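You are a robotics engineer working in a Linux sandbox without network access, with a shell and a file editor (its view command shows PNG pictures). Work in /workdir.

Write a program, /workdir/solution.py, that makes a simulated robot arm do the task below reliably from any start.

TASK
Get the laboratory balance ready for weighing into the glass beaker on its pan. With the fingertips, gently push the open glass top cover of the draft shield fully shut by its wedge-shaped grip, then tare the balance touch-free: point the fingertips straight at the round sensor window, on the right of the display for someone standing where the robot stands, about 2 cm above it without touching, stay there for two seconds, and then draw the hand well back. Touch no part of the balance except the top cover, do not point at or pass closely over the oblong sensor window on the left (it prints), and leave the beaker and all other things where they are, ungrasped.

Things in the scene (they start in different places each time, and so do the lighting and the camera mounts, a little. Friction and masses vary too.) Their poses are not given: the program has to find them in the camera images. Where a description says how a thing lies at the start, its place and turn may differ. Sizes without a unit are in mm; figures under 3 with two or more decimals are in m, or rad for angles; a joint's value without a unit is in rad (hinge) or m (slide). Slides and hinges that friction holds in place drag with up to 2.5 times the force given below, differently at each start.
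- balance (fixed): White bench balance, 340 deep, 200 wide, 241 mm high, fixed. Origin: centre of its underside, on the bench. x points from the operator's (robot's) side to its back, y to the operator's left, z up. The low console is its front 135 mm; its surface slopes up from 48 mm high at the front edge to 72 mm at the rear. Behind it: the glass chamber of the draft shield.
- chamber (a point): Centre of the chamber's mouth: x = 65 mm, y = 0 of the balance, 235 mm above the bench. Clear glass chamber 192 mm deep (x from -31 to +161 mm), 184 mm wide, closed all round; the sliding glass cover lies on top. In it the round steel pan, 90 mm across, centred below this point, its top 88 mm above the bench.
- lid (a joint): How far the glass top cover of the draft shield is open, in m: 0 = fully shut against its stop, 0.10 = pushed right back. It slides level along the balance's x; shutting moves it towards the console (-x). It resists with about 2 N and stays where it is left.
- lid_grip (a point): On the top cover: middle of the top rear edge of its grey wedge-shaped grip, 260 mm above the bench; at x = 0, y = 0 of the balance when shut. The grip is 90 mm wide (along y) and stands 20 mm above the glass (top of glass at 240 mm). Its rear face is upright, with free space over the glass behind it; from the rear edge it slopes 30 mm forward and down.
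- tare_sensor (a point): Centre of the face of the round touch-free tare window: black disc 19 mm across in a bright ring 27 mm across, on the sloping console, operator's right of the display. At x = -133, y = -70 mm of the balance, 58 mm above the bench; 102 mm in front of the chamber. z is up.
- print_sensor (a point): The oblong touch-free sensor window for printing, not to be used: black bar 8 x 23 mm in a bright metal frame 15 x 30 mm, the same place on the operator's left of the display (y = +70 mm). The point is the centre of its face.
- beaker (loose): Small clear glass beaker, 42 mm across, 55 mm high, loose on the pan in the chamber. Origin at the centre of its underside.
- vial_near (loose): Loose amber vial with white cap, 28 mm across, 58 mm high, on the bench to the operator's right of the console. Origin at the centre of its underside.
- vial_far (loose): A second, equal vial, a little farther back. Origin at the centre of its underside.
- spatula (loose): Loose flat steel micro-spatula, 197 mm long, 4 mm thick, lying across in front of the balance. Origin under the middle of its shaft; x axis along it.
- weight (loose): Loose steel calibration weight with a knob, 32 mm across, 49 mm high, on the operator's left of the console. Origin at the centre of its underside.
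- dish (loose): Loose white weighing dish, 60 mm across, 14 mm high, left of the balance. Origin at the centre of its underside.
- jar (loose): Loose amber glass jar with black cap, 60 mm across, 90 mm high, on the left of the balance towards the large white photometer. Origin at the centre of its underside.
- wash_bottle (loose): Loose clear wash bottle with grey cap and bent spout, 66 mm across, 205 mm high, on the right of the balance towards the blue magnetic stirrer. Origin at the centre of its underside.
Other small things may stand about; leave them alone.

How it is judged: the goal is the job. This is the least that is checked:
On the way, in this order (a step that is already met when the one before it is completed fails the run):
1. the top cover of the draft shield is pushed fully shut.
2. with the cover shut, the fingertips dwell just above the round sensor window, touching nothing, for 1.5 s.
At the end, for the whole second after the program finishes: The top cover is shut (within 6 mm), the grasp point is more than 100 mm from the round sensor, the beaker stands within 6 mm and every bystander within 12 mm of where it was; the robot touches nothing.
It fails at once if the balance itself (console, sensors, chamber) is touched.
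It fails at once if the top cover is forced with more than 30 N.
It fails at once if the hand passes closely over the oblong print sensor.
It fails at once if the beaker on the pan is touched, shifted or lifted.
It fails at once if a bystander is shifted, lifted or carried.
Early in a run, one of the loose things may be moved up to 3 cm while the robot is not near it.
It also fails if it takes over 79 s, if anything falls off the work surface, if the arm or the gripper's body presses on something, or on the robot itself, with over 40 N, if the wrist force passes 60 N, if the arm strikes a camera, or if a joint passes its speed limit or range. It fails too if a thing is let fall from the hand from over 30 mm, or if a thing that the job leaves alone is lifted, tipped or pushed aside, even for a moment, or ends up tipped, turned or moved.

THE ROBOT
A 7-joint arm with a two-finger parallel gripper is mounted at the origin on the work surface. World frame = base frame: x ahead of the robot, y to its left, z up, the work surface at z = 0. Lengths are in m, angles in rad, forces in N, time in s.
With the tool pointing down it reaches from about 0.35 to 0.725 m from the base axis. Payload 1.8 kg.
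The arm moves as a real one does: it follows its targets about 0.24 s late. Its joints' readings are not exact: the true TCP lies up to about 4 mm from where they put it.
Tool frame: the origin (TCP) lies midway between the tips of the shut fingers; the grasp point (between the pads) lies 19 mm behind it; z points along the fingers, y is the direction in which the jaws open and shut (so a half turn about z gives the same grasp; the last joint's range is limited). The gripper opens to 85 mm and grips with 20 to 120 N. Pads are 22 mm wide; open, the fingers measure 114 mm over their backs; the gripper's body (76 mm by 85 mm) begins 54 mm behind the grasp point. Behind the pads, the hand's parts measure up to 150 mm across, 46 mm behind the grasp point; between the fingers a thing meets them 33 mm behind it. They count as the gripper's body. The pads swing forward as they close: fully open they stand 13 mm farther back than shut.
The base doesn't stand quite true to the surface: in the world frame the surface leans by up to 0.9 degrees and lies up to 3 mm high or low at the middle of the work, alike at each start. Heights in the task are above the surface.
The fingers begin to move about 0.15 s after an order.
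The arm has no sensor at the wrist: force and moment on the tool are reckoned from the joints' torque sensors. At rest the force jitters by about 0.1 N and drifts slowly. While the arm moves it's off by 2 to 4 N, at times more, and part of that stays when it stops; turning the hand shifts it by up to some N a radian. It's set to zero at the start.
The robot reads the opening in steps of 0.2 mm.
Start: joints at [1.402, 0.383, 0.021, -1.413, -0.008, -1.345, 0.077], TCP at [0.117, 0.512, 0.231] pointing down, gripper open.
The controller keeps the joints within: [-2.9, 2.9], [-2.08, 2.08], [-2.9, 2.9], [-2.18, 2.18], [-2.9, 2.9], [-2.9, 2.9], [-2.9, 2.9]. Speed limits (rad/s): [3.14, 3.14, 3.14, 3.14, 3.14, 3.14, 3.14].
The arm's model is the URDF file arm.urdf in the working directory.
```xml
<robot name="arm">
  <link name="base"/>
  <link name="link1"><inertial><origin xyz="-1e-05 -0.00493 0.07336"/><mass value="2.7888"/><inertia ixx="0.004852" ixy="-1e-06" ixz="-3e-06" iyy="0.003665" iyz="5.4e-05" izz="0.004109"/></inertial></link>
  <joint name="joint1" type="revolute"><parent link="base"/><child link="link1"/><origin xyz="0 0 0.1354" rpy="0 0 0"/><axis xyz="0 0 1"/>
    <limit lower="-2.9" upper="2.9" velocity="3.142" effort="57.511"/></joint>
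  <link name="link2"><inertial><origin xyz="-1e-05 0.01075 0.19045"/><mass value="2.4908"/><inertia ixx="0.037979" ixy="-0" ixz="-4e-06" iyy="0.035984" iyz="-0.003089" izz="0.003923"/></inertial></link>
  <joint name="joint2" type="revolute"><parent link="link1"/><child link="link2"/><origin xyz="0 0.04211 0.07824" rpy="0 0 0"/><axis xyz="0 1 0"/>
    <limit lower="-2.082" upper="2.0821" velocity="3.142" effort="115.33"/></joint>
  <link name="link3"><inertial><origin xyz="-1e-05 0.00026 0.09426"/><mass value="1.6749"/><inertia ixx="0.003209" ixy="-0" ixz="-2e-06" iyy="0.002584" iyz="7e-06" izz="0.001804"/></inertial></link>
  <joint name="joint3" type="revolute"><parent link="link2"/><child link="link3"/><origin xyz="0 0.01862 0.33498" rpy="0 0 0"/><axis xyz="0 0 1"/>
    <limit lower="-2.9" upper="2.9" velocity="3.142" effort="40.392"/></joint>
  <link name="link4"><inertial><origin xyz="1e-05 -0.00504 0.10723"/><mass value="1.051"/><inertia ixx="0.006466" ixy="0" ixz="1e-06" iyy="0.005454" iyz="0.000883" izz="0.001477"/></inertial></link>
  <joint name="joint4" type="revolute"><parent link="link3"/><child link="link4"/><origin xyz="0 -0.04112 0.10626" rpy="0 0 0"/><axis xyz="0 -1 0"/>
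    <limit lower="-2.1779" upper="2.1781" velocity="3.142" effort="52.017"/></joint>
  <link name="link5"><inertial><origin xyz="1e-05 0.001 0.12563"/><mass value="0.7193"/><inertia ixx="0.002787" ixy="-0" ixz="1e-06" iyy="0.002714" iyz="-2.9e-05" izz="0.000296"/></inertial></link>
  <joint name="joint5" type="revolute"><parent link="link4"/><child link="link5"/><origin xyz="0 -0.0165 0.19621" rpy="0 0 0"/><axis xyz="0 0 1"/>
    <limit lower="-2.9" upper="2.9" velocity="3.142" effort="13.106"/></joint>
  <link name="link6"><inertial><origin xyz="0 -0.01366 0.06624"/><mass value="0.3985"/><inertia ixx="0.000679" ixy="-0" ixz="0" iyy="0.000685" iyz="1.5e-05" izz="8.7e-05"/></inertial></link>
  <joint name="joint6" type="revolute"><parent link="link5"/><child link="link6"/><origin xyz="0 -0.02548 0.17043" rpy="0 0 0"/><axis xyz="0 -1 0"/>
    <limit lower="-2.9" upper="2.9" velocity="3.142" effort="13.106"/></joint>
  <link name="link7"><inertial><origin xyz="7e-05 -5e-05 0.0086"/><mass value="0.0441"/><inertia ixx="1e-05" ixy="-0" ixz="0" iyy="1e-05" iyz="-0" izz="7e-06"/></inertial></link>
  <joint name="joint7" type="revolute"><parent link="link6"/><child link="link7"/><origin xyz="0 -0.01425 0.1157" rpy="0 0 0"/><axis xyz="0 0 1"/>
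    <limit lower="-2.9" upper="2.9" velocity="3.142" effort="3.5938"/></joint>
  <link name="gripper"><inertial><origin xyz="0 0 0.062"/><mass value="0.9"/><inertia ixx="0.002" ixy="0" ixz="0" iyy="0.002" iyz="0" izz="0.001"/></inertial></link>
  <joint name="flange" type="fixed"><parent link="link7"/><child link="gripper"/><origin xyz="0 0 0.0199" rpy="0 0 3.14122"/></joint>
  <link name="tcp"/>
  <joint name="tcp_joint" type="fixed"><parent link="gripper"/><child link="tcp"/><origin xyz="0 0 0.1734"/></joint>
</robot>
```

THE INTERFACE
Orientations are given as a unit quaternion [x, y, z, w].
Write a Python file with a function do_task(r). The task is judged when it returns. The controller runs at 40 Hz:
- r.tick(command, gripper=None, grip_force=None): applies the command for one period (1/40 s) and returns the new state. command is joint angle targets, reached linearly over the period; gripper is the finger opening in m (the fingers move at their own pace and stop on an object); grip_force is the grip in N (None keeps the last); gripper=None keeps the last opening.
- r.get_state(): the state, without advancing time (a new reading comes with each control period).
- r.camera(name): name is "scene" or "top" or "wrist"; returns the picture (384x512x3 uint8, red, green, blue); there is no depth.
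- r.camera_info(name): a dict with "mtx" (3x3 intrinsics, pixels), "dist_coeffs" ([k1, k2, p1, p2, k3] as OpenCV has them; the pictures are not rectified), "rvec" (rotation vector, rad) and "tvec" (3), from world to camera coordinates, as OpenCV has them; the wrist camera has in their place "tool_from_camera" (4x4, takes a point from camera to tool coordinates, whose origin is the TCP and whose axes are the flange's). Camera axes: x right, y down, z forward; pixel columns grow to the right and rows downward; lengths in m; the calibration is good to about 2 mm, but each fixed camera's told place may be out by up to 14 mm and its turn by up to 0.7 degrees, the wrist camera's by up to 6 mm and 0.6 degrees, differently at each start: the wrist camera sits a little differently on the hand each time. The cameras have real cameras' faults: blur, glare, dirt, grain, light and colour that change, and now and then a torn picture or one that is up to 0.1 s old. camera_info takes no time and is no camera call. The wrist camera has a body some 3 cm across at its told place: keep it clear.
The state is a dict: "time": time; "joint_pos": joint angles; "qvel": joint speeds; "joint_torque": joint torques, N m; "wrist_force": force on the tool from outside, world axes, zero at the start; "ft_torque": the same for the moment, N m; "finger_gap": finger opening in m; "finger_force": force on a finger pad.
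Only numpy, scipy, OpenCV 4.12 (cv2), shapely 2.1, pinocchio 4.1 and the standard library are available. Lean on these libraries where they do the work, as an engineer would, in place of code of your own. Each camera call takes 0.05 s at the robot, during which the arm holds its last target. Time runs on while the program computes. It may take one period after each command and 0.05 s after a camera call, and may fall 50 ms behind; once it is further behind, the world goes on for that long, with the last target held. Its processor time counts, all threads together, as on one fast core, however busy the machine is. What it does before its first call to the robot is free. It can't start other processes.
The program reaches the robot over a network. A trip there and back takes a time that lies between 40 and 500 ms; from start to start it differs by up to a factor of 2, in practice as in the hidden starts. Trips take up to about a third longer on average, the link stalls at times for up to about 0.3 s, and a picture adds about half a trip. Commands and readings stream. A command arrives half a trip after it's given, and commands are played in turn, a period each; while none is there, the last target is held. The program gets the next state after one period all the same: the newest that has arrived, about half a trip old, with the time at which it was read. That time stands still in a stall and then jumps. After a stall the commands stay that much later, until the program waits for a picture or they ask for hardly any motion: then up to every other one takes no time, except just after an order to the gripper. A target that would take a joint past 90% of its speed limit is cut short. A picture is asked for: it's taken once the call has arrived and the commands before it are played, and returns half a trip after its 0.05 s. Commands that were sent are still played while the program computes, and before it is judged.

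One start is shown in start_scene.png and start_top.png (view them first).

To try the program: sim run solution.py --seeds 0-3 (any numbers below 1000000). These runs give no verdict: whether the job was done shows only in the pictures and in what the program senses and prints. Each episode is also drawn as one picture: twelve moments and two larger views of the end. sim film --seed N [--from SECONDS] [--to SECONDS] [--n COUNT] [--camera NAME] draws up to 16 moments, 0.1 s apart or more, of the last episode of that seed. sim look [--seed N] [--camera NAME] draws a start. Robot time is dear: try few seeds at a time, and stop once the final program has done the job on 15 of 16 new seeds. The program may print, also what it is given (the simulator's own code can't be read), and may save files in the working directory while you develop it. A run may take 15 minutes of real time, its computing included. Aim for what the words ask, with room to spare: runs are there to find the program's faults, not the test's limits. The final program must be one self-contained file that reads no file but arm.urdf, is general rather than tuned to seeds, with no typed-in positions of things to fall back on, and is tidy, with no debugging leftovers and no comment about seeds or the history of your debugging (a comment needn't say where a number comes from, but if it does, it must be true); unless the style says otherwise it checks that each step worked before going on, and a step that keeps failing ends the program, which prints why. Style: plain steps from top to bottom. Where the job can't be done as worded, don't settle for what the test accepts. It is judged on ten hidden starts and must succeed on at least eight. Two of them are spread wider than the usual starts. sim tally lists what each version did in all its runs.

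View /workdir/start_scene.png

View /workdir/start_top.png

```bash
cd /workdir; ls -la; sim --help; sim run --help; sim look --help; sim film --help; nproc; python -V
```

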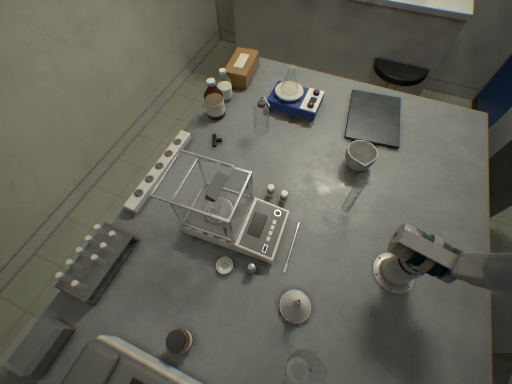

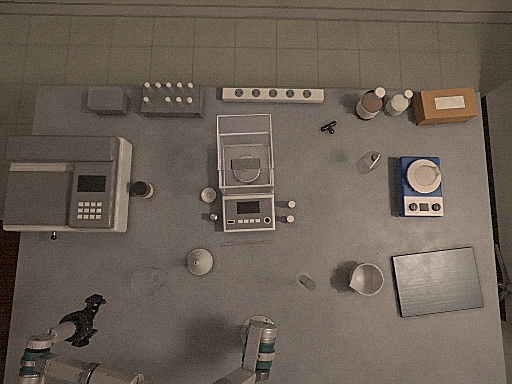

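```text
total 600
drwxr-xr-x  3 agent agent   4096 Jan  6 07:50 .
drwxr-xr-x 23 root  root    4096 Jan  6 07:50 ..
-rw-r--r--  1 agent agent   3451 Jan  1  1970 arm.urdf
drwxr-xr-x  2 agent agent   4096 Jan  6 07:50 pics
-rw-r--r--  1 agent agent 199343 Jan  1  1970 start_scene.png
-rw-r--r--  1 agent agent 393384 Jan  1  1970 start_top.png
usage: sim [-h] {run,look,film,tally} ...

positional arguments:
  {run,look,film,tally}

options:
  -h, --help            show this help message and exit
usage: sim run [-h] [--seeds SEEDS] [--film] program

positional arguments:
  program

options:
  -h, --help     show this help message and exit
  --seeds SEEDS
  --film
usage: sim look [-h] [--seed SEED] [--camera CAMERA]

options:
  -h, --help       show this help message and exit
  --seed SEED
  --camera CAMERA
usage: sim film [-h] [--seed SEED] [--from START] [--to STOP] [--n N]
                [--camera CAMERA]

options:
  -h, --help       show this help message and exit
  --seed SEED
  --from START
  --to STOP
  --n N
  --camera CAMERA
4
Python 3.13.15
```

```bash
cd /workdir; for s in 0 1 2 3; do for c in scene top wrist; do sim look --seed $s --camera $c; done; done; ls pics; sim tally
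```

```text
picture: /workdir/pics/look_1.png
picture: /workdir/pics/look_2.png
picture: /workdir/pics/look_3.png
picture: /workdir/pics/look_4.png
picture: /workdir/pics/look_5.png
picture: /workdir/pics/look_6.png
picture: /workdir/pics/look_7.png
picture: /workdir/pics/look_8.png
picture: /workdir/pics/look_9.png
picture: /workdir/pics/look_10.png
picture: /workdir/pics/look_11.png
picture: /workdir/pics/look_12.png
look_1.png
look_10.png
look_11.png
look_12.png
look_2.png
look_3.png
look_4.png
look_5.png
look_6.png
look_7.png
look_8.png
look_9.png
no runs yet
```

```bash
cd /workdir; mkdir -p dev; cat > dev/m.py <<E
import cv2,numpy as np
ims=[cv2.imread(f'pics/look_{i}.png') for i in range(1,13)]
print(ims[0].shape)
cv2.imwrite('dev/m.png',np.vstack([np.hstack(ims[i*3:i*3+3]) for i in range(4)]))
a=cv2.imread('start_top.png')[100:260,170:330];b=cv2.imread('start_scene.png')[130:290,145:305]
cv2.imwrite('dev/z.png',cv2.resize(np.hstack([a,b]),None,fx=5,fy=5,interpolation=cv2.INTER_CUBIC))
E
python dev/m.py
```

View /workdir/dev/m.png

View /workdir/dev/z.png

```text
(384, 512, 3)
```

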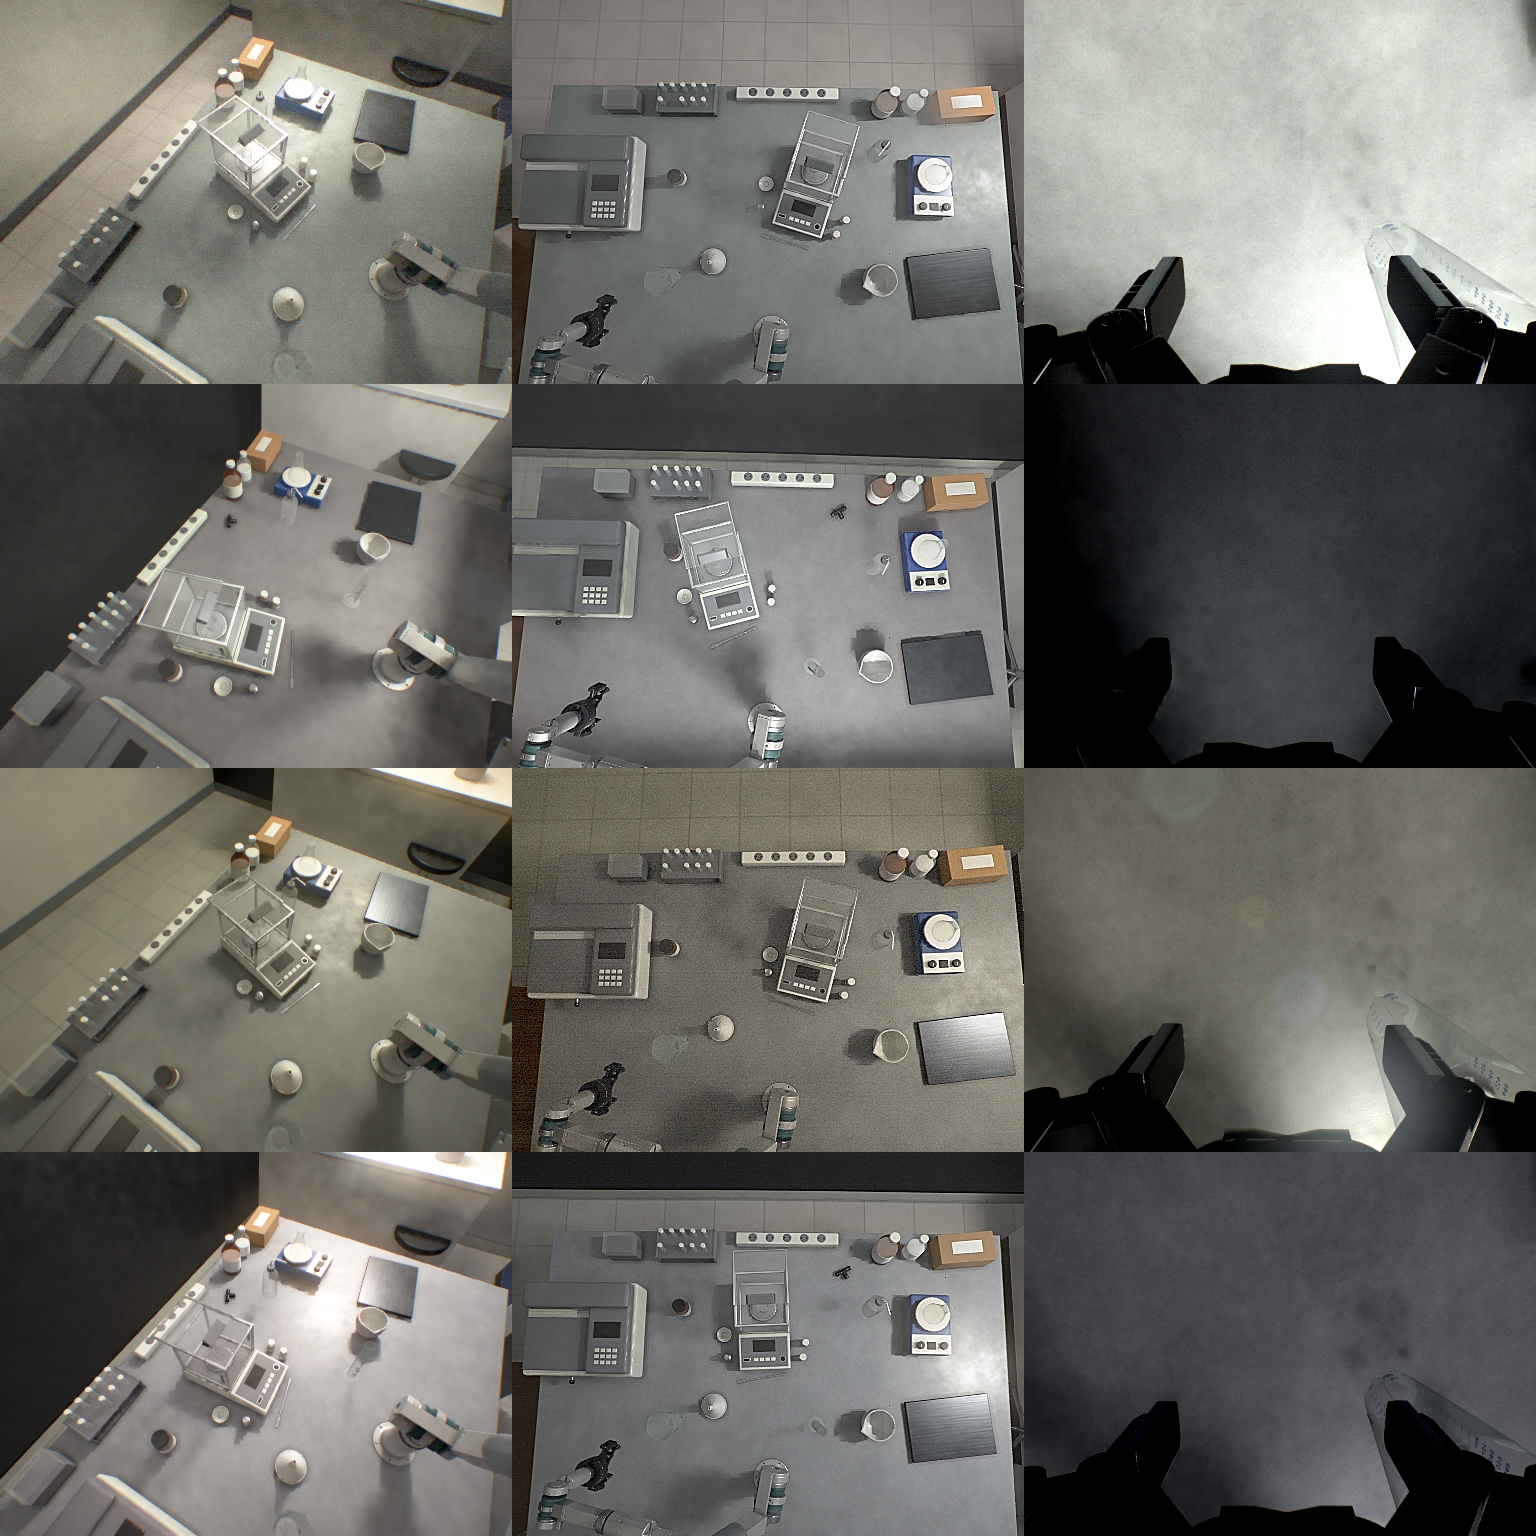

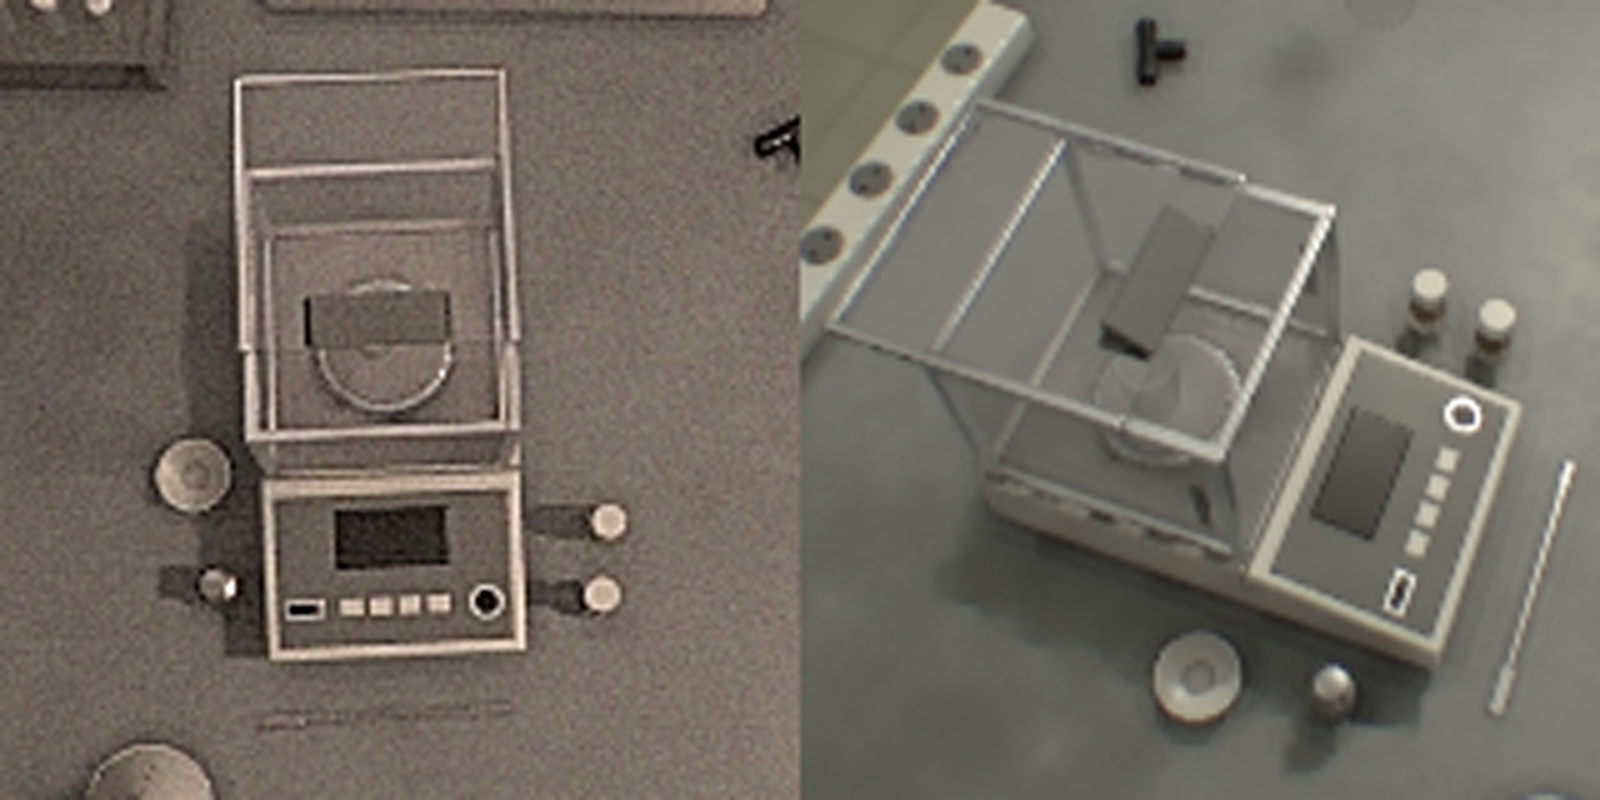

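```bash
cd /workdir; mkdir -p dev/d0; cat > dev/grab.py <<E
import numpy as np,pickle,time,os
def do_task(r):
    d={}
    for c in ('top','scene','wrist'):
        t=r.get_state()['time']
        d[c]=r.camera(c); d[c+'_i']=r.camera_info(c)
        print(c,t,r.get_state()['time'],d[c+'_i'])
    d['s']=r.get_state(); print(d['s'])
    pickle.dump(d,open(f'dev/d0/{time.time_ns()}_{int(d["top"].sum())}.pk','wb'))
E
sim run dev/grab.py --seeds 0-3; ls dev/d0
```

```text
seed 0: ran (1.84 s)
  peaks (forces smoothed over 0.04 s; joint_speed as a share of its limit): {'wrist_N': 0.38, 'joint_speed': 0.01}
  printed:
    top 0.0 0.1333 {'mtx': array([[345.12      ,   0.        , 263.21733333],
           [  0.        , 344.74666667, 191.98      ],
           [  0.        ,   0.        ,   1.        ]]), 'dist_coeffs': array([-5.457e-02,  6.415e-02,  2.800e-04, -1.000e-05, -2.073e-02]), 'rvec': array([ 2.16271696, -2.15094108,  0.1388755 ]), 'tvec': array([-0.01207921,  0.54596064,  1.31966758])}
    scene 0.1333 0.3083 {'mtx': array([[269.36888889,   0.        , 255.5       ],
           [  0.        , 269.36888889, 191.5       ],
           [  0.        ,   0.        ,   1.        ]]), 'dist_coeffs': array([ 0.003 , -0.0001,  0.    ,  0.    ,  0.    ]), 'rvec': array([ 0.70721028, -2.86977316,  0.71949135]), 'tvec': array([0.44510222, 0.2970526 , 0.92355745])}
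    wrist 0.3083 0.5 {'mtx': array([[337.70666667,   0.        , 253.15333333],
           [  0.        , 337.70666667, 191.60666667],
           [  0.        ,   0.        ,   1.        ]]), 'dist_coeffs': array([0.043, 0.   , 0.   , 0.   , 0.   ]), 'tool_from_camera': array([[-2.30089677e-04, -9.61158166e-01, -2.75998058e-01,
             7.01596114e-02],
           [ 9.99999896e-01, -3.29753777e-04,  3.14697441e-04,
            -1.48203964e-03],
           [-3.93485417e-04, -2.75997957e-01,  9.61158142e-01,
            -1.42319000e-01],
           [ 0.00000000e+00,  0.00000000e+00,  0.00000000e+00,
             1.00000000e+00]])}
    {'time': 0.5, 'joint_pos': array([ 1.40530991,  0.383298  ,  0.02584912, -1.41320736,  0.00430133,
           -1.34234785,  0.08233995]), 'qvel': array([-0.00092639, -0.00131999, -0.0016503 ,  0.00089578, -0.01175409,
            0.00051324,  0.00029986]), 'joint_torque': array([-5.71681014e-01, -2.22118694e+01, -9.71082131e-01,  1.10651914e+01,
           -3.79730328e-01,  1.91799974e-01, -8.01989049e-03]), 'wrist_force': array([-0.41096338, -1.01527766, -0.09506717]), 'ft_torque': array([-0.1635202 ,  0.0460362 ,  0.04336051]), 'finger_force': 0.0, 'finger_gap': 0.085405}
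seed 1: ran (1.85 s)
  peaks (forces smoothed over 0.04 s; joint_speed as a share of its limit): {'wrist_N': 0.38, 'joint_speed': 0.01}
  printed:
    top 0.0 0.1333 {'mtx': array([[345.12      ,   0.        , 263.21733333],
           [  0.        , 344.74666667, 191.98      ],
           [  0.        ,   0.        ,   1.        ]]), 'dist_coeffs': array([-5.457e-02,  6.415e-02,  2.800e-04, -1.000e-05, -2.073e-02]), 'rvec': array([ 2.18040968, -2.14526719,  0.16530035]), 'tvec': array([-0.01841327,  0.53866063,  1.29415257])}
    scene 0.1333 0.325 {'mtx': array([[269.36888889,   0.        , 255.5       ],
           [  0.        , 269.36888889, 191.5       ],
           [  0.        ,   0.        ,   1.        ]]), 'dist_coeffs': array([ 0.003 , -0.0001,  0.    ,  0.    ,  0.    ]), 'rvec': array([ 0.73896929, -2.81624742,  0.75241894]), 'tvec': array([0.46913908, 0.31302659, 0.9038746 ])}
    wrist 0.325 0.5083 {'mtx': array([[337.70666667,   0.        , 253.15333333],
           [  0.        , 337.70666667, 191.60666667],
           [  0.        ,   0.        ,   1.        ]]), 'dist_coeffs': array([0.043, 0.   , 0.   , 0.   , 0.   ]), 'tool_from_camera': array([[-2.30089677e-04, -9.61158166e-01, -2.75998058e-01,
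             7.01597826e-02],
           [ 9.99999896e-01, -3.29753777e-04,  3.14697441e-04,
            -1.48366850e-03],
           [-3.93485417e-04, -2.75997957e-01,  9.61158142e-01,
            -1.42319115e-01],
           [ 0.00000000e+00,  0.00000000e+00,  0.00000000e+00,
             1.00000000e+00]])}
    {'time': 0.5083, 'joint_pos': array([ 1.4052847 ,  0.38332213,  0.02583293, -1.41318803,  0.00419912,
           -1.34233299,  0.08234213]), 'qvel': array([-1.16328980e-03, -1.23098373e-03, -1.19309691e-03,  3.37641682e-04,
           -1.24577415e-02,  9.46909850e-04, -1.42580928e-06]), 'joint_torque': array([ -0.85227816, -22.25832512,  -1.28797153,  10.5407743 ,
            -0.42901405,  -0.19994556,   0.05295371]), 'wrist_force': array([-0.5877221 ,  0.52138672,  0.05802051]), 'ft_torque': array([0.01389375, 0.02208708, 0.0546607 ]), 'finger_force': 0.0, 'finger_gap': 0.085405}
seed 2: ran (1.82 s)
  peaks (forces smoothed over 0.04 s; joint_speed as a share of its limit): {'wrist_N': 0.38, 'joint_speed': 0.01}
  printed:
    top 0.0 0.1333 {'mtx': array([[345.12      ,   0.        , 263.21733333],
           [  0.        , 344.74666667, 191.98      ],
           [  0.        ,   0.        ,   1.        ]]), 'dist_coeffs': array([-5.457e-02,  6.415e-02,  2.800e-04, -1.000e-05, -2.073e-02]), 'rvec': array([ 2.1400029 , -2.14238126,  0.10817994]), 'tvec': array([0.02271288, 0.5418456 , 1.30482494])}
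    scene 0.1333 0.3 {'mtx': array([[269.36888889,   0.        , 255.5       ],
           [  0.        , 269.36888889, 191.5       ],
           [  0.        ,   0.        ,   1.        ]]), 'dist_coeffs': array([ 0.003 , -0.0001,  0.    ,  0.    ,  0.    ]), 'rvec': array([ 0.81769924, -2.79747598,  0.76139903]), 'tvec': array([0.44895145, 0.3231018 , 0.90247368])}
    wrist 0.3 0.475 {'mtx': array([[337.70666667,   0.        , 253.15333333],
           [  0.        , 337.70666667, 191.60666667],
           [  0.        ,   0.        ,   1.        ]]), 'dist_coeffs': array([0.043, 0.   , 0.   , 0.   , 0.   ]), 'tool_from_camera': array([[-2.30089677e-04, -9.61158166e-01, -2.75998058e-01,
             7.01591104e-02],
           [ 9.99999896e-01, -3.29753777e-04,  3.14697441e-04,
            -1.48832119e-03],
           [-3.93485417e-04, -2.75997957e-01,  9.61158142e-01,
            -1.42317961e-01],
           [ 0.00000000e+00,  0.00000000e+00,  0.00000000e+00,
             1.00000000e+00]])}
    {'time': 0.475, 'joint_pos': array([ 1.4053466 ,  0.3833095 ,  0.02587502, -1.41318614,  0.00458912,
           -1.34230922,  0.08233038]), 'qvel': array([-0.0006956 ,  0.00081955, -0.0010212 , -0.00063592, -0.00864775,
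           -0.00062572, -0.00063902]), 'joint_torque': array([-2.37065520e-01, -2.23202219e+01, -7.82308146e-01,  1.08662879e+01,
           -3.85086709e-01, -1.27799321e-01, -8.20852003e-04]), 'wrist_force': array([ 0.12075824, -0.30842973, -0.34989223]), 'ft_torque': array([ 0.01406774,  0.06117011, -0.01686606]), 'finger_force': 0.0, 'finger_gap': 0.085405}
seed 3: ran (1.85 s)
  peaks (forces smoothed over 0.04 s; joint_speed as a share of its limit): {'wrist_N': 0.38, 'joint_speed': 0.01}
  printed:
    top 0.0 0.1417 {'mtx': array([[345.12      ,   0.        , 263.21733333],
           [  0.        , 344.74666667, 191.98      ],
           [  0.        ,   0.        ,   1.        ]]), 'dist_coeffs': array([-5.457e-02,  6.415e-02,  2.800e-04, -1.000e-05, -2.073e-02]), 'rvec': array([ 2.19380933, -2.16041801,  0.09886901]), 'tvec': array([-0.02884125,  0.5187824 ,  1.35413973])}
    scene 0.1417 0.325 {'mtx': array([[269.36888889,   0.        , 255.5       ],
           [  0.        , 269.36888889, 191.5       ],
           [  0.        ,   0.        ,   1.        ]]), 'dist_coeffs': array([ 0.003 , -0.0001,  0.    ,  0.    ,  0.    ]), 'rvec': array([ 0.73468093, -2.81027689,  0.80512668]), 'tvec': array([0.46174481, 0.33300579, 0.90088273])}
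    wrist 0.325 0.5083 {'mtx': array([[337.70666667,   0.        , 253.15333333],
           [  0.        , 337.70666667, 191.60666667],
           [  0.        ,   0.        ,   1.        ]]), 'dist_coeffs': array([0.043, 0.   , 0.   , 0.   , 0.   ]), 'tool_from_camera': array([[-2.30089677e-04, -9.61158166e-01, -2.75998058e-01,
             7.01598941e-02],
           [ 9.99999896e-01, -3.29753777e-04,  3.14697441e-04,
            -1.48402081e-03],
           [-3.93485417e-04, -2.75997957e-01,  9.61158142e-01,
            -1.42319240e-01],
           [ 0.00000000e+00,  0.00000000e+00,  0.00000000e+00,
             1.00000000e+00]])}
    {'time': 0.5083, 'joint_pos': array([ 1.40531491,  0.38330643,  0.0258384 , -1.41318351,  0.00418656,
           -1.34233557,  0.0823271 ]), 'qvel': array([-0.00055027, -0.0012668 , -0.00086285,  0.00051155, -0.01230021,
            0.00053741, -0.00039801]), 'joint_torque': array([ -0.68326089, -22.12626021,  -1.1153073 ,  10.65152076,
            -0.42843159,  -0.08724959,  -0.03840777]), 'wrist_force': array([-0.53569074, -0.23174444,  0.19214636]), 'ft_torque': array([-0.00217211,  0.03300309,  0.00878888]), 'finger_force': 0.0, 'finger_gap': 0.085405}
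4 run
1799221950992169201_69760435.pk
1799221951020562164_63166092.pk
1799221951071203487_62984706.pk
1799221951086269078_67672126.pk
```

```bash
cd /workdir; cat > dev/rect.py <<E
import cv2,numpy as np,pickle,glob
out=[]
for f in sorted(glob.glob('dev/d0/*.pk')):
    d=pickle.load(open(f,'rb'));row=[]
    for c in('top','scene'):
        i=d[c+'_i'];R=cv2.Rodrigues(i['rvec'])[0];print(c,-R.T@i['tvec'])
        X,Y=np.meshgrid(np.arange(.75,.2,-.00125),np.arange(.3,-.3,-.00125),indexing='ij')
        P=np.stack([X,Y,0*X+.06],-1).reshape(-1,3)
        uv=cv2.projectPoints(P,i['rvec'],i['tvec'],i['mtx'],i['dist_coeffs'])[0].reshape(*X.shape,2).astype('f4')
        row.append(cv2.remap(d[c],uv,None,cv2.INTER_CUBIC)[...,::-1])
    out.append(np.vstack(row))
cv2.imwrite('dev/m.png',np.hstack(out))
E
python dev/rect.py
```

View /workdir/dev/m.png

```text
top [ 0.37488785 -0.00698455  1.37809716]
scene [0.32989017 0.36314501 0.94795189]
top [ 0.3973822  -0.01874441  1.39477505]
scene [0.31929743 0.39739239 0.93585215]
top [ 0.3689968  -0.01581211  1.36391788]
scene [0.29967218 0.39579266 0.93485597]
top [0.36402968 0.01664454 1.35370992]
scene [0.31740693 0.38621025 0.9408299 ]
```

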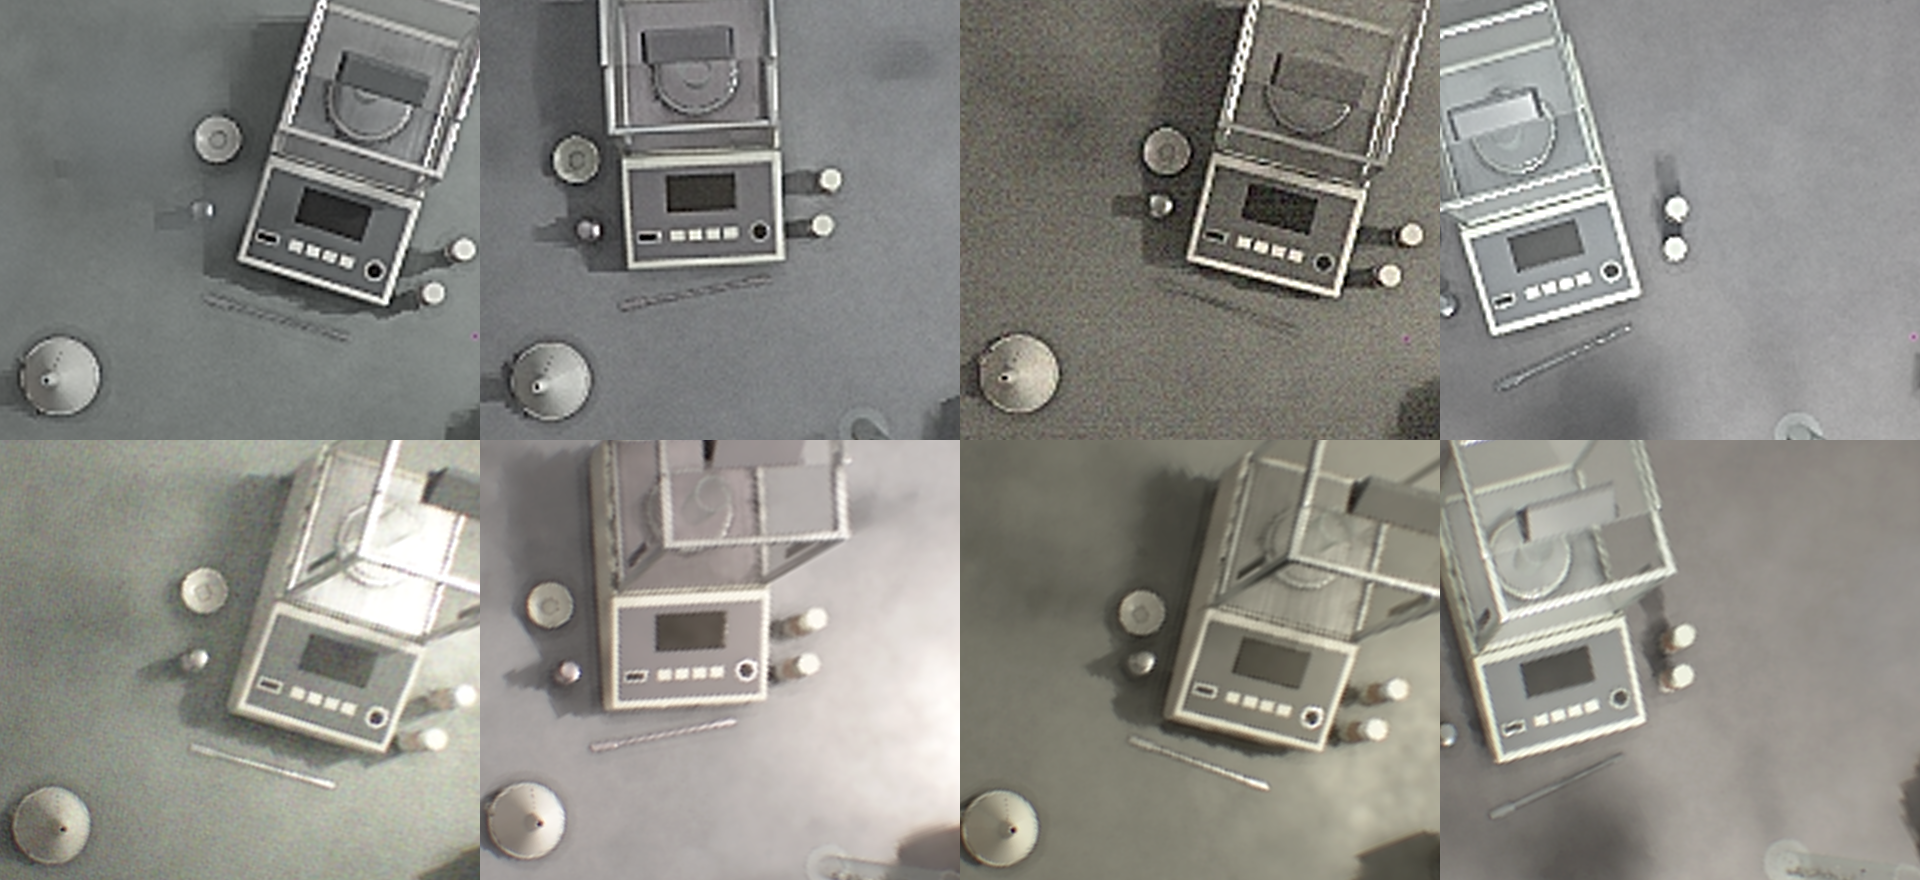

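```bash
cd /workdir; mkdir -p dev/d1; cat > dev/base.py <<'E'
import cv2
import numpy as np
import pinocchio as pin
from scipy.optimize import least_squares
from scipy.spatial.transform import Rotation
DT=1/40
MODEL=pin.buildModelFromUrdf('arm.urdf');DATA=MODEL.createData();TCP=MODEL.getFrameId('tcp')
LIM=np.array([2.9,2.08,2.9,2.18,2.9,2.9,2.9])
def pose(p=(0,0,0),rv=(0,0,0)):
    T=np.eye(4);T[:3,:3]=Rotation.from_rotvec(rv).as_matrix();T[:3,3]=p;return T
def fk(q):
    pin.framesForwardKinematics(MODEL,DATA,np.asarray(q));return DATA.oMf[TCP].homogeneous.copy()
def ik(T,q):
    q=np.array(q)
    for _ in range(100):
        N=fk(q);e=np.r_[T[:3,3]-N[:3,3],pin.log3(T[:3,:3]@N[:3,:3].T)]
        if np.abs(e).max()<1e-5:return q if np.all(np.abs(q)<LIM-.03) else None
        J=pin.computeFrameJacobian(MODEL,DATA,q,TCP,pin.LOCAL_WORLD_ALIGNED);J[:,2]=0
        s=J.T@np.linalg.solve(J@J.T+1e-5*np.eye(6),e);q+=s*min(1,.3/np.abs(s).max())
def hand(p,lean=0,turn=0):
    return pose(p,(0,-lean,0))@pose(rv=(0,np.pi,0))@pose(rv=(0,0,turn))
def template(res):
    X,Y=np.meshgrid(np.arange(-.035,-.1701,-res/4),np.arange(.1,-.1001,-res/4),indexing='ij')
    im=np.ones(X.shape,'f4')
    def box(x,y,a,b,v): im[(abs(X-x)<a/2)&(abs(Y-y)<b/2)]=v
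    box(-.1025,0,.119,.184,.35);box(-.08,0,.046,.085,.05)
    for y in(-.033,-.011,.011,.033):box(-.133,y,.013,.016,1)
    box(-.133,.07,.015,.03,1);box(-.133,.07,.008,.023,0)
    r=np.hypot(X+.133,Y+.07);im[r<.0135]=1;im[r<.0095]=0
    return cv2.resize(im,None,fx=.25,fy=.25,interpolation=cv2.INTER_AREA)
def coarse(img,i):
    res=.003
    X,Y=np.meshgrid(np.arange(.8,.2,-res),np.arange(.5,-.5,-res),indexing='ij')
    P=np.stack([X,Y,0*X+.06],-1).reshape(-1,3)
    uv=cv2.projectPoints(P,i['rvec'],i['tvec'],i['mtx'],i['dist_coeffs'])[0].reshape(*X.shape,2).astype('f4')
    g=cv2.remap(cv2.cvtColor(img,cv2.COLOR_RGB2GRAY).astype('f4'),uv,None,cv2.INTER_LINEAR)
    t=cv2.GaussianBlur(template(res),(0,0),.7);best=(-1,)
    c=((g.shape[1]-1)/2,(g.shape[0]-1)/2)
    for a in np.arange(-50,51,2.):
        M=cv2.getRotationMatrix2D(c,-a,1)
        s=cv2.matchTemplate(cv2.warpAffine(g,M,g.shape[::-1],borderMode=cv2.BORDER_REPLICATE),t,cv2.TM_CCOEFF_NORMED)
        _,v,_,l=cv2.minMaxLoc(s)
        if v>best[0]:
            u=cv2.invertAffineTransform(M)@[l[0]+(t.shape[1]-1)/2,l[1]+(t.shape[0]-1)/2,1]
            a_=np.radians(a)
            best=(v,.8-u[1]*res+.1025*np.cos(a_),.5-u[0]*res+.1025*np.sin(a_),a_)
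    return np.array(best)
E
cat > dev/t.py <<'E'
import sys;sys.path.insert(0,'dev')
from base import *
import glob,pickle,time
np.set_printoptions(precision=3,suppress=True)
q0=np.array([1.402, 0.383, 0.021, -1.413, -0.008, -1.345, 0.077]);print(fk(q0))
for f in sorted(glob.glob('dev/d0/*.pk')):
    d=pickle.load(open(f,'rb'));t=time.time()
    a=[coarse(d[c],d[c+'_i']) for c in('top','scene')];print(a,time.time()-t)
    b=np.mean(a,0);B=pose((b[1],b[2],0),(0,0,b[3]))
    q=q0.copy();q[0]=0
    for p,l,t in[((-.1,0,.3),0,0),((-.1,0,.3),0,1.4),((-.1,0,.3),0,-1.4),((.13,0,.29),.35,0),((-.1365,-.07,.078),.176,0)]:
        print('  ',ik(B@hand(p,l,t),q))
E
python dev/t.py
```

```text
[[ 0.222  0.975  0.     0.117]
 [ 0.975 -0.222  0.001  0.512]
 [ 0.001 -0.    -1.     0.232]
 [ 0.     0.     0.     1.   ]]
[array([ 0.88 ,  0.561, -0.137, -0.279]), array([ 0.875,  0.551, -0.144, -0.314])] 0.6694095134735107
   None
   [-0.176  0.242  0.021 -1.418 -0.005 -1.481 -1.6  ]
   [-0.176  0.242  0.021 -1.418 -0.005 -1.481  1.884]
   None
   None
[array([0.88 , 0.59 , 0.026, 0.035]), array([0.841, 0.592, 0.041, 0.035])] 0.25908637046813965
   None
   [ 0.121  0.284  0.021 -1.363 -0.006 -1.495 -1.635]
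   [ 0.121  0.284  0.021 -1.363 -0.006 -1.495  1.848]
   None
   None
[array([ 0.883,  0.566, -0.12 , -0.244]), array([ 0.784,  0.549, -0.103, -0.244])] 0.25837206840515137
   None
   [-0.125  0.231  0.021 -1.433 -0.005 -1.478 -1.601]
   [-0.125  0.231  0.021 -1.433 -0.005 -1.478  1.882]
   None
   None
[array([0.844, 0.521, 0.189, 0.279]), array([0.832, 0.537, 0.178, 0.279])] 0.26085996627807617
   None
   [ 0.409  0.211  0.021 -1.457 -0.004 -1.473 -1.591]
   [ 0.409  0.211  0.021 -1.457 -0.004 -1.473  1.893]
   None
   None
```

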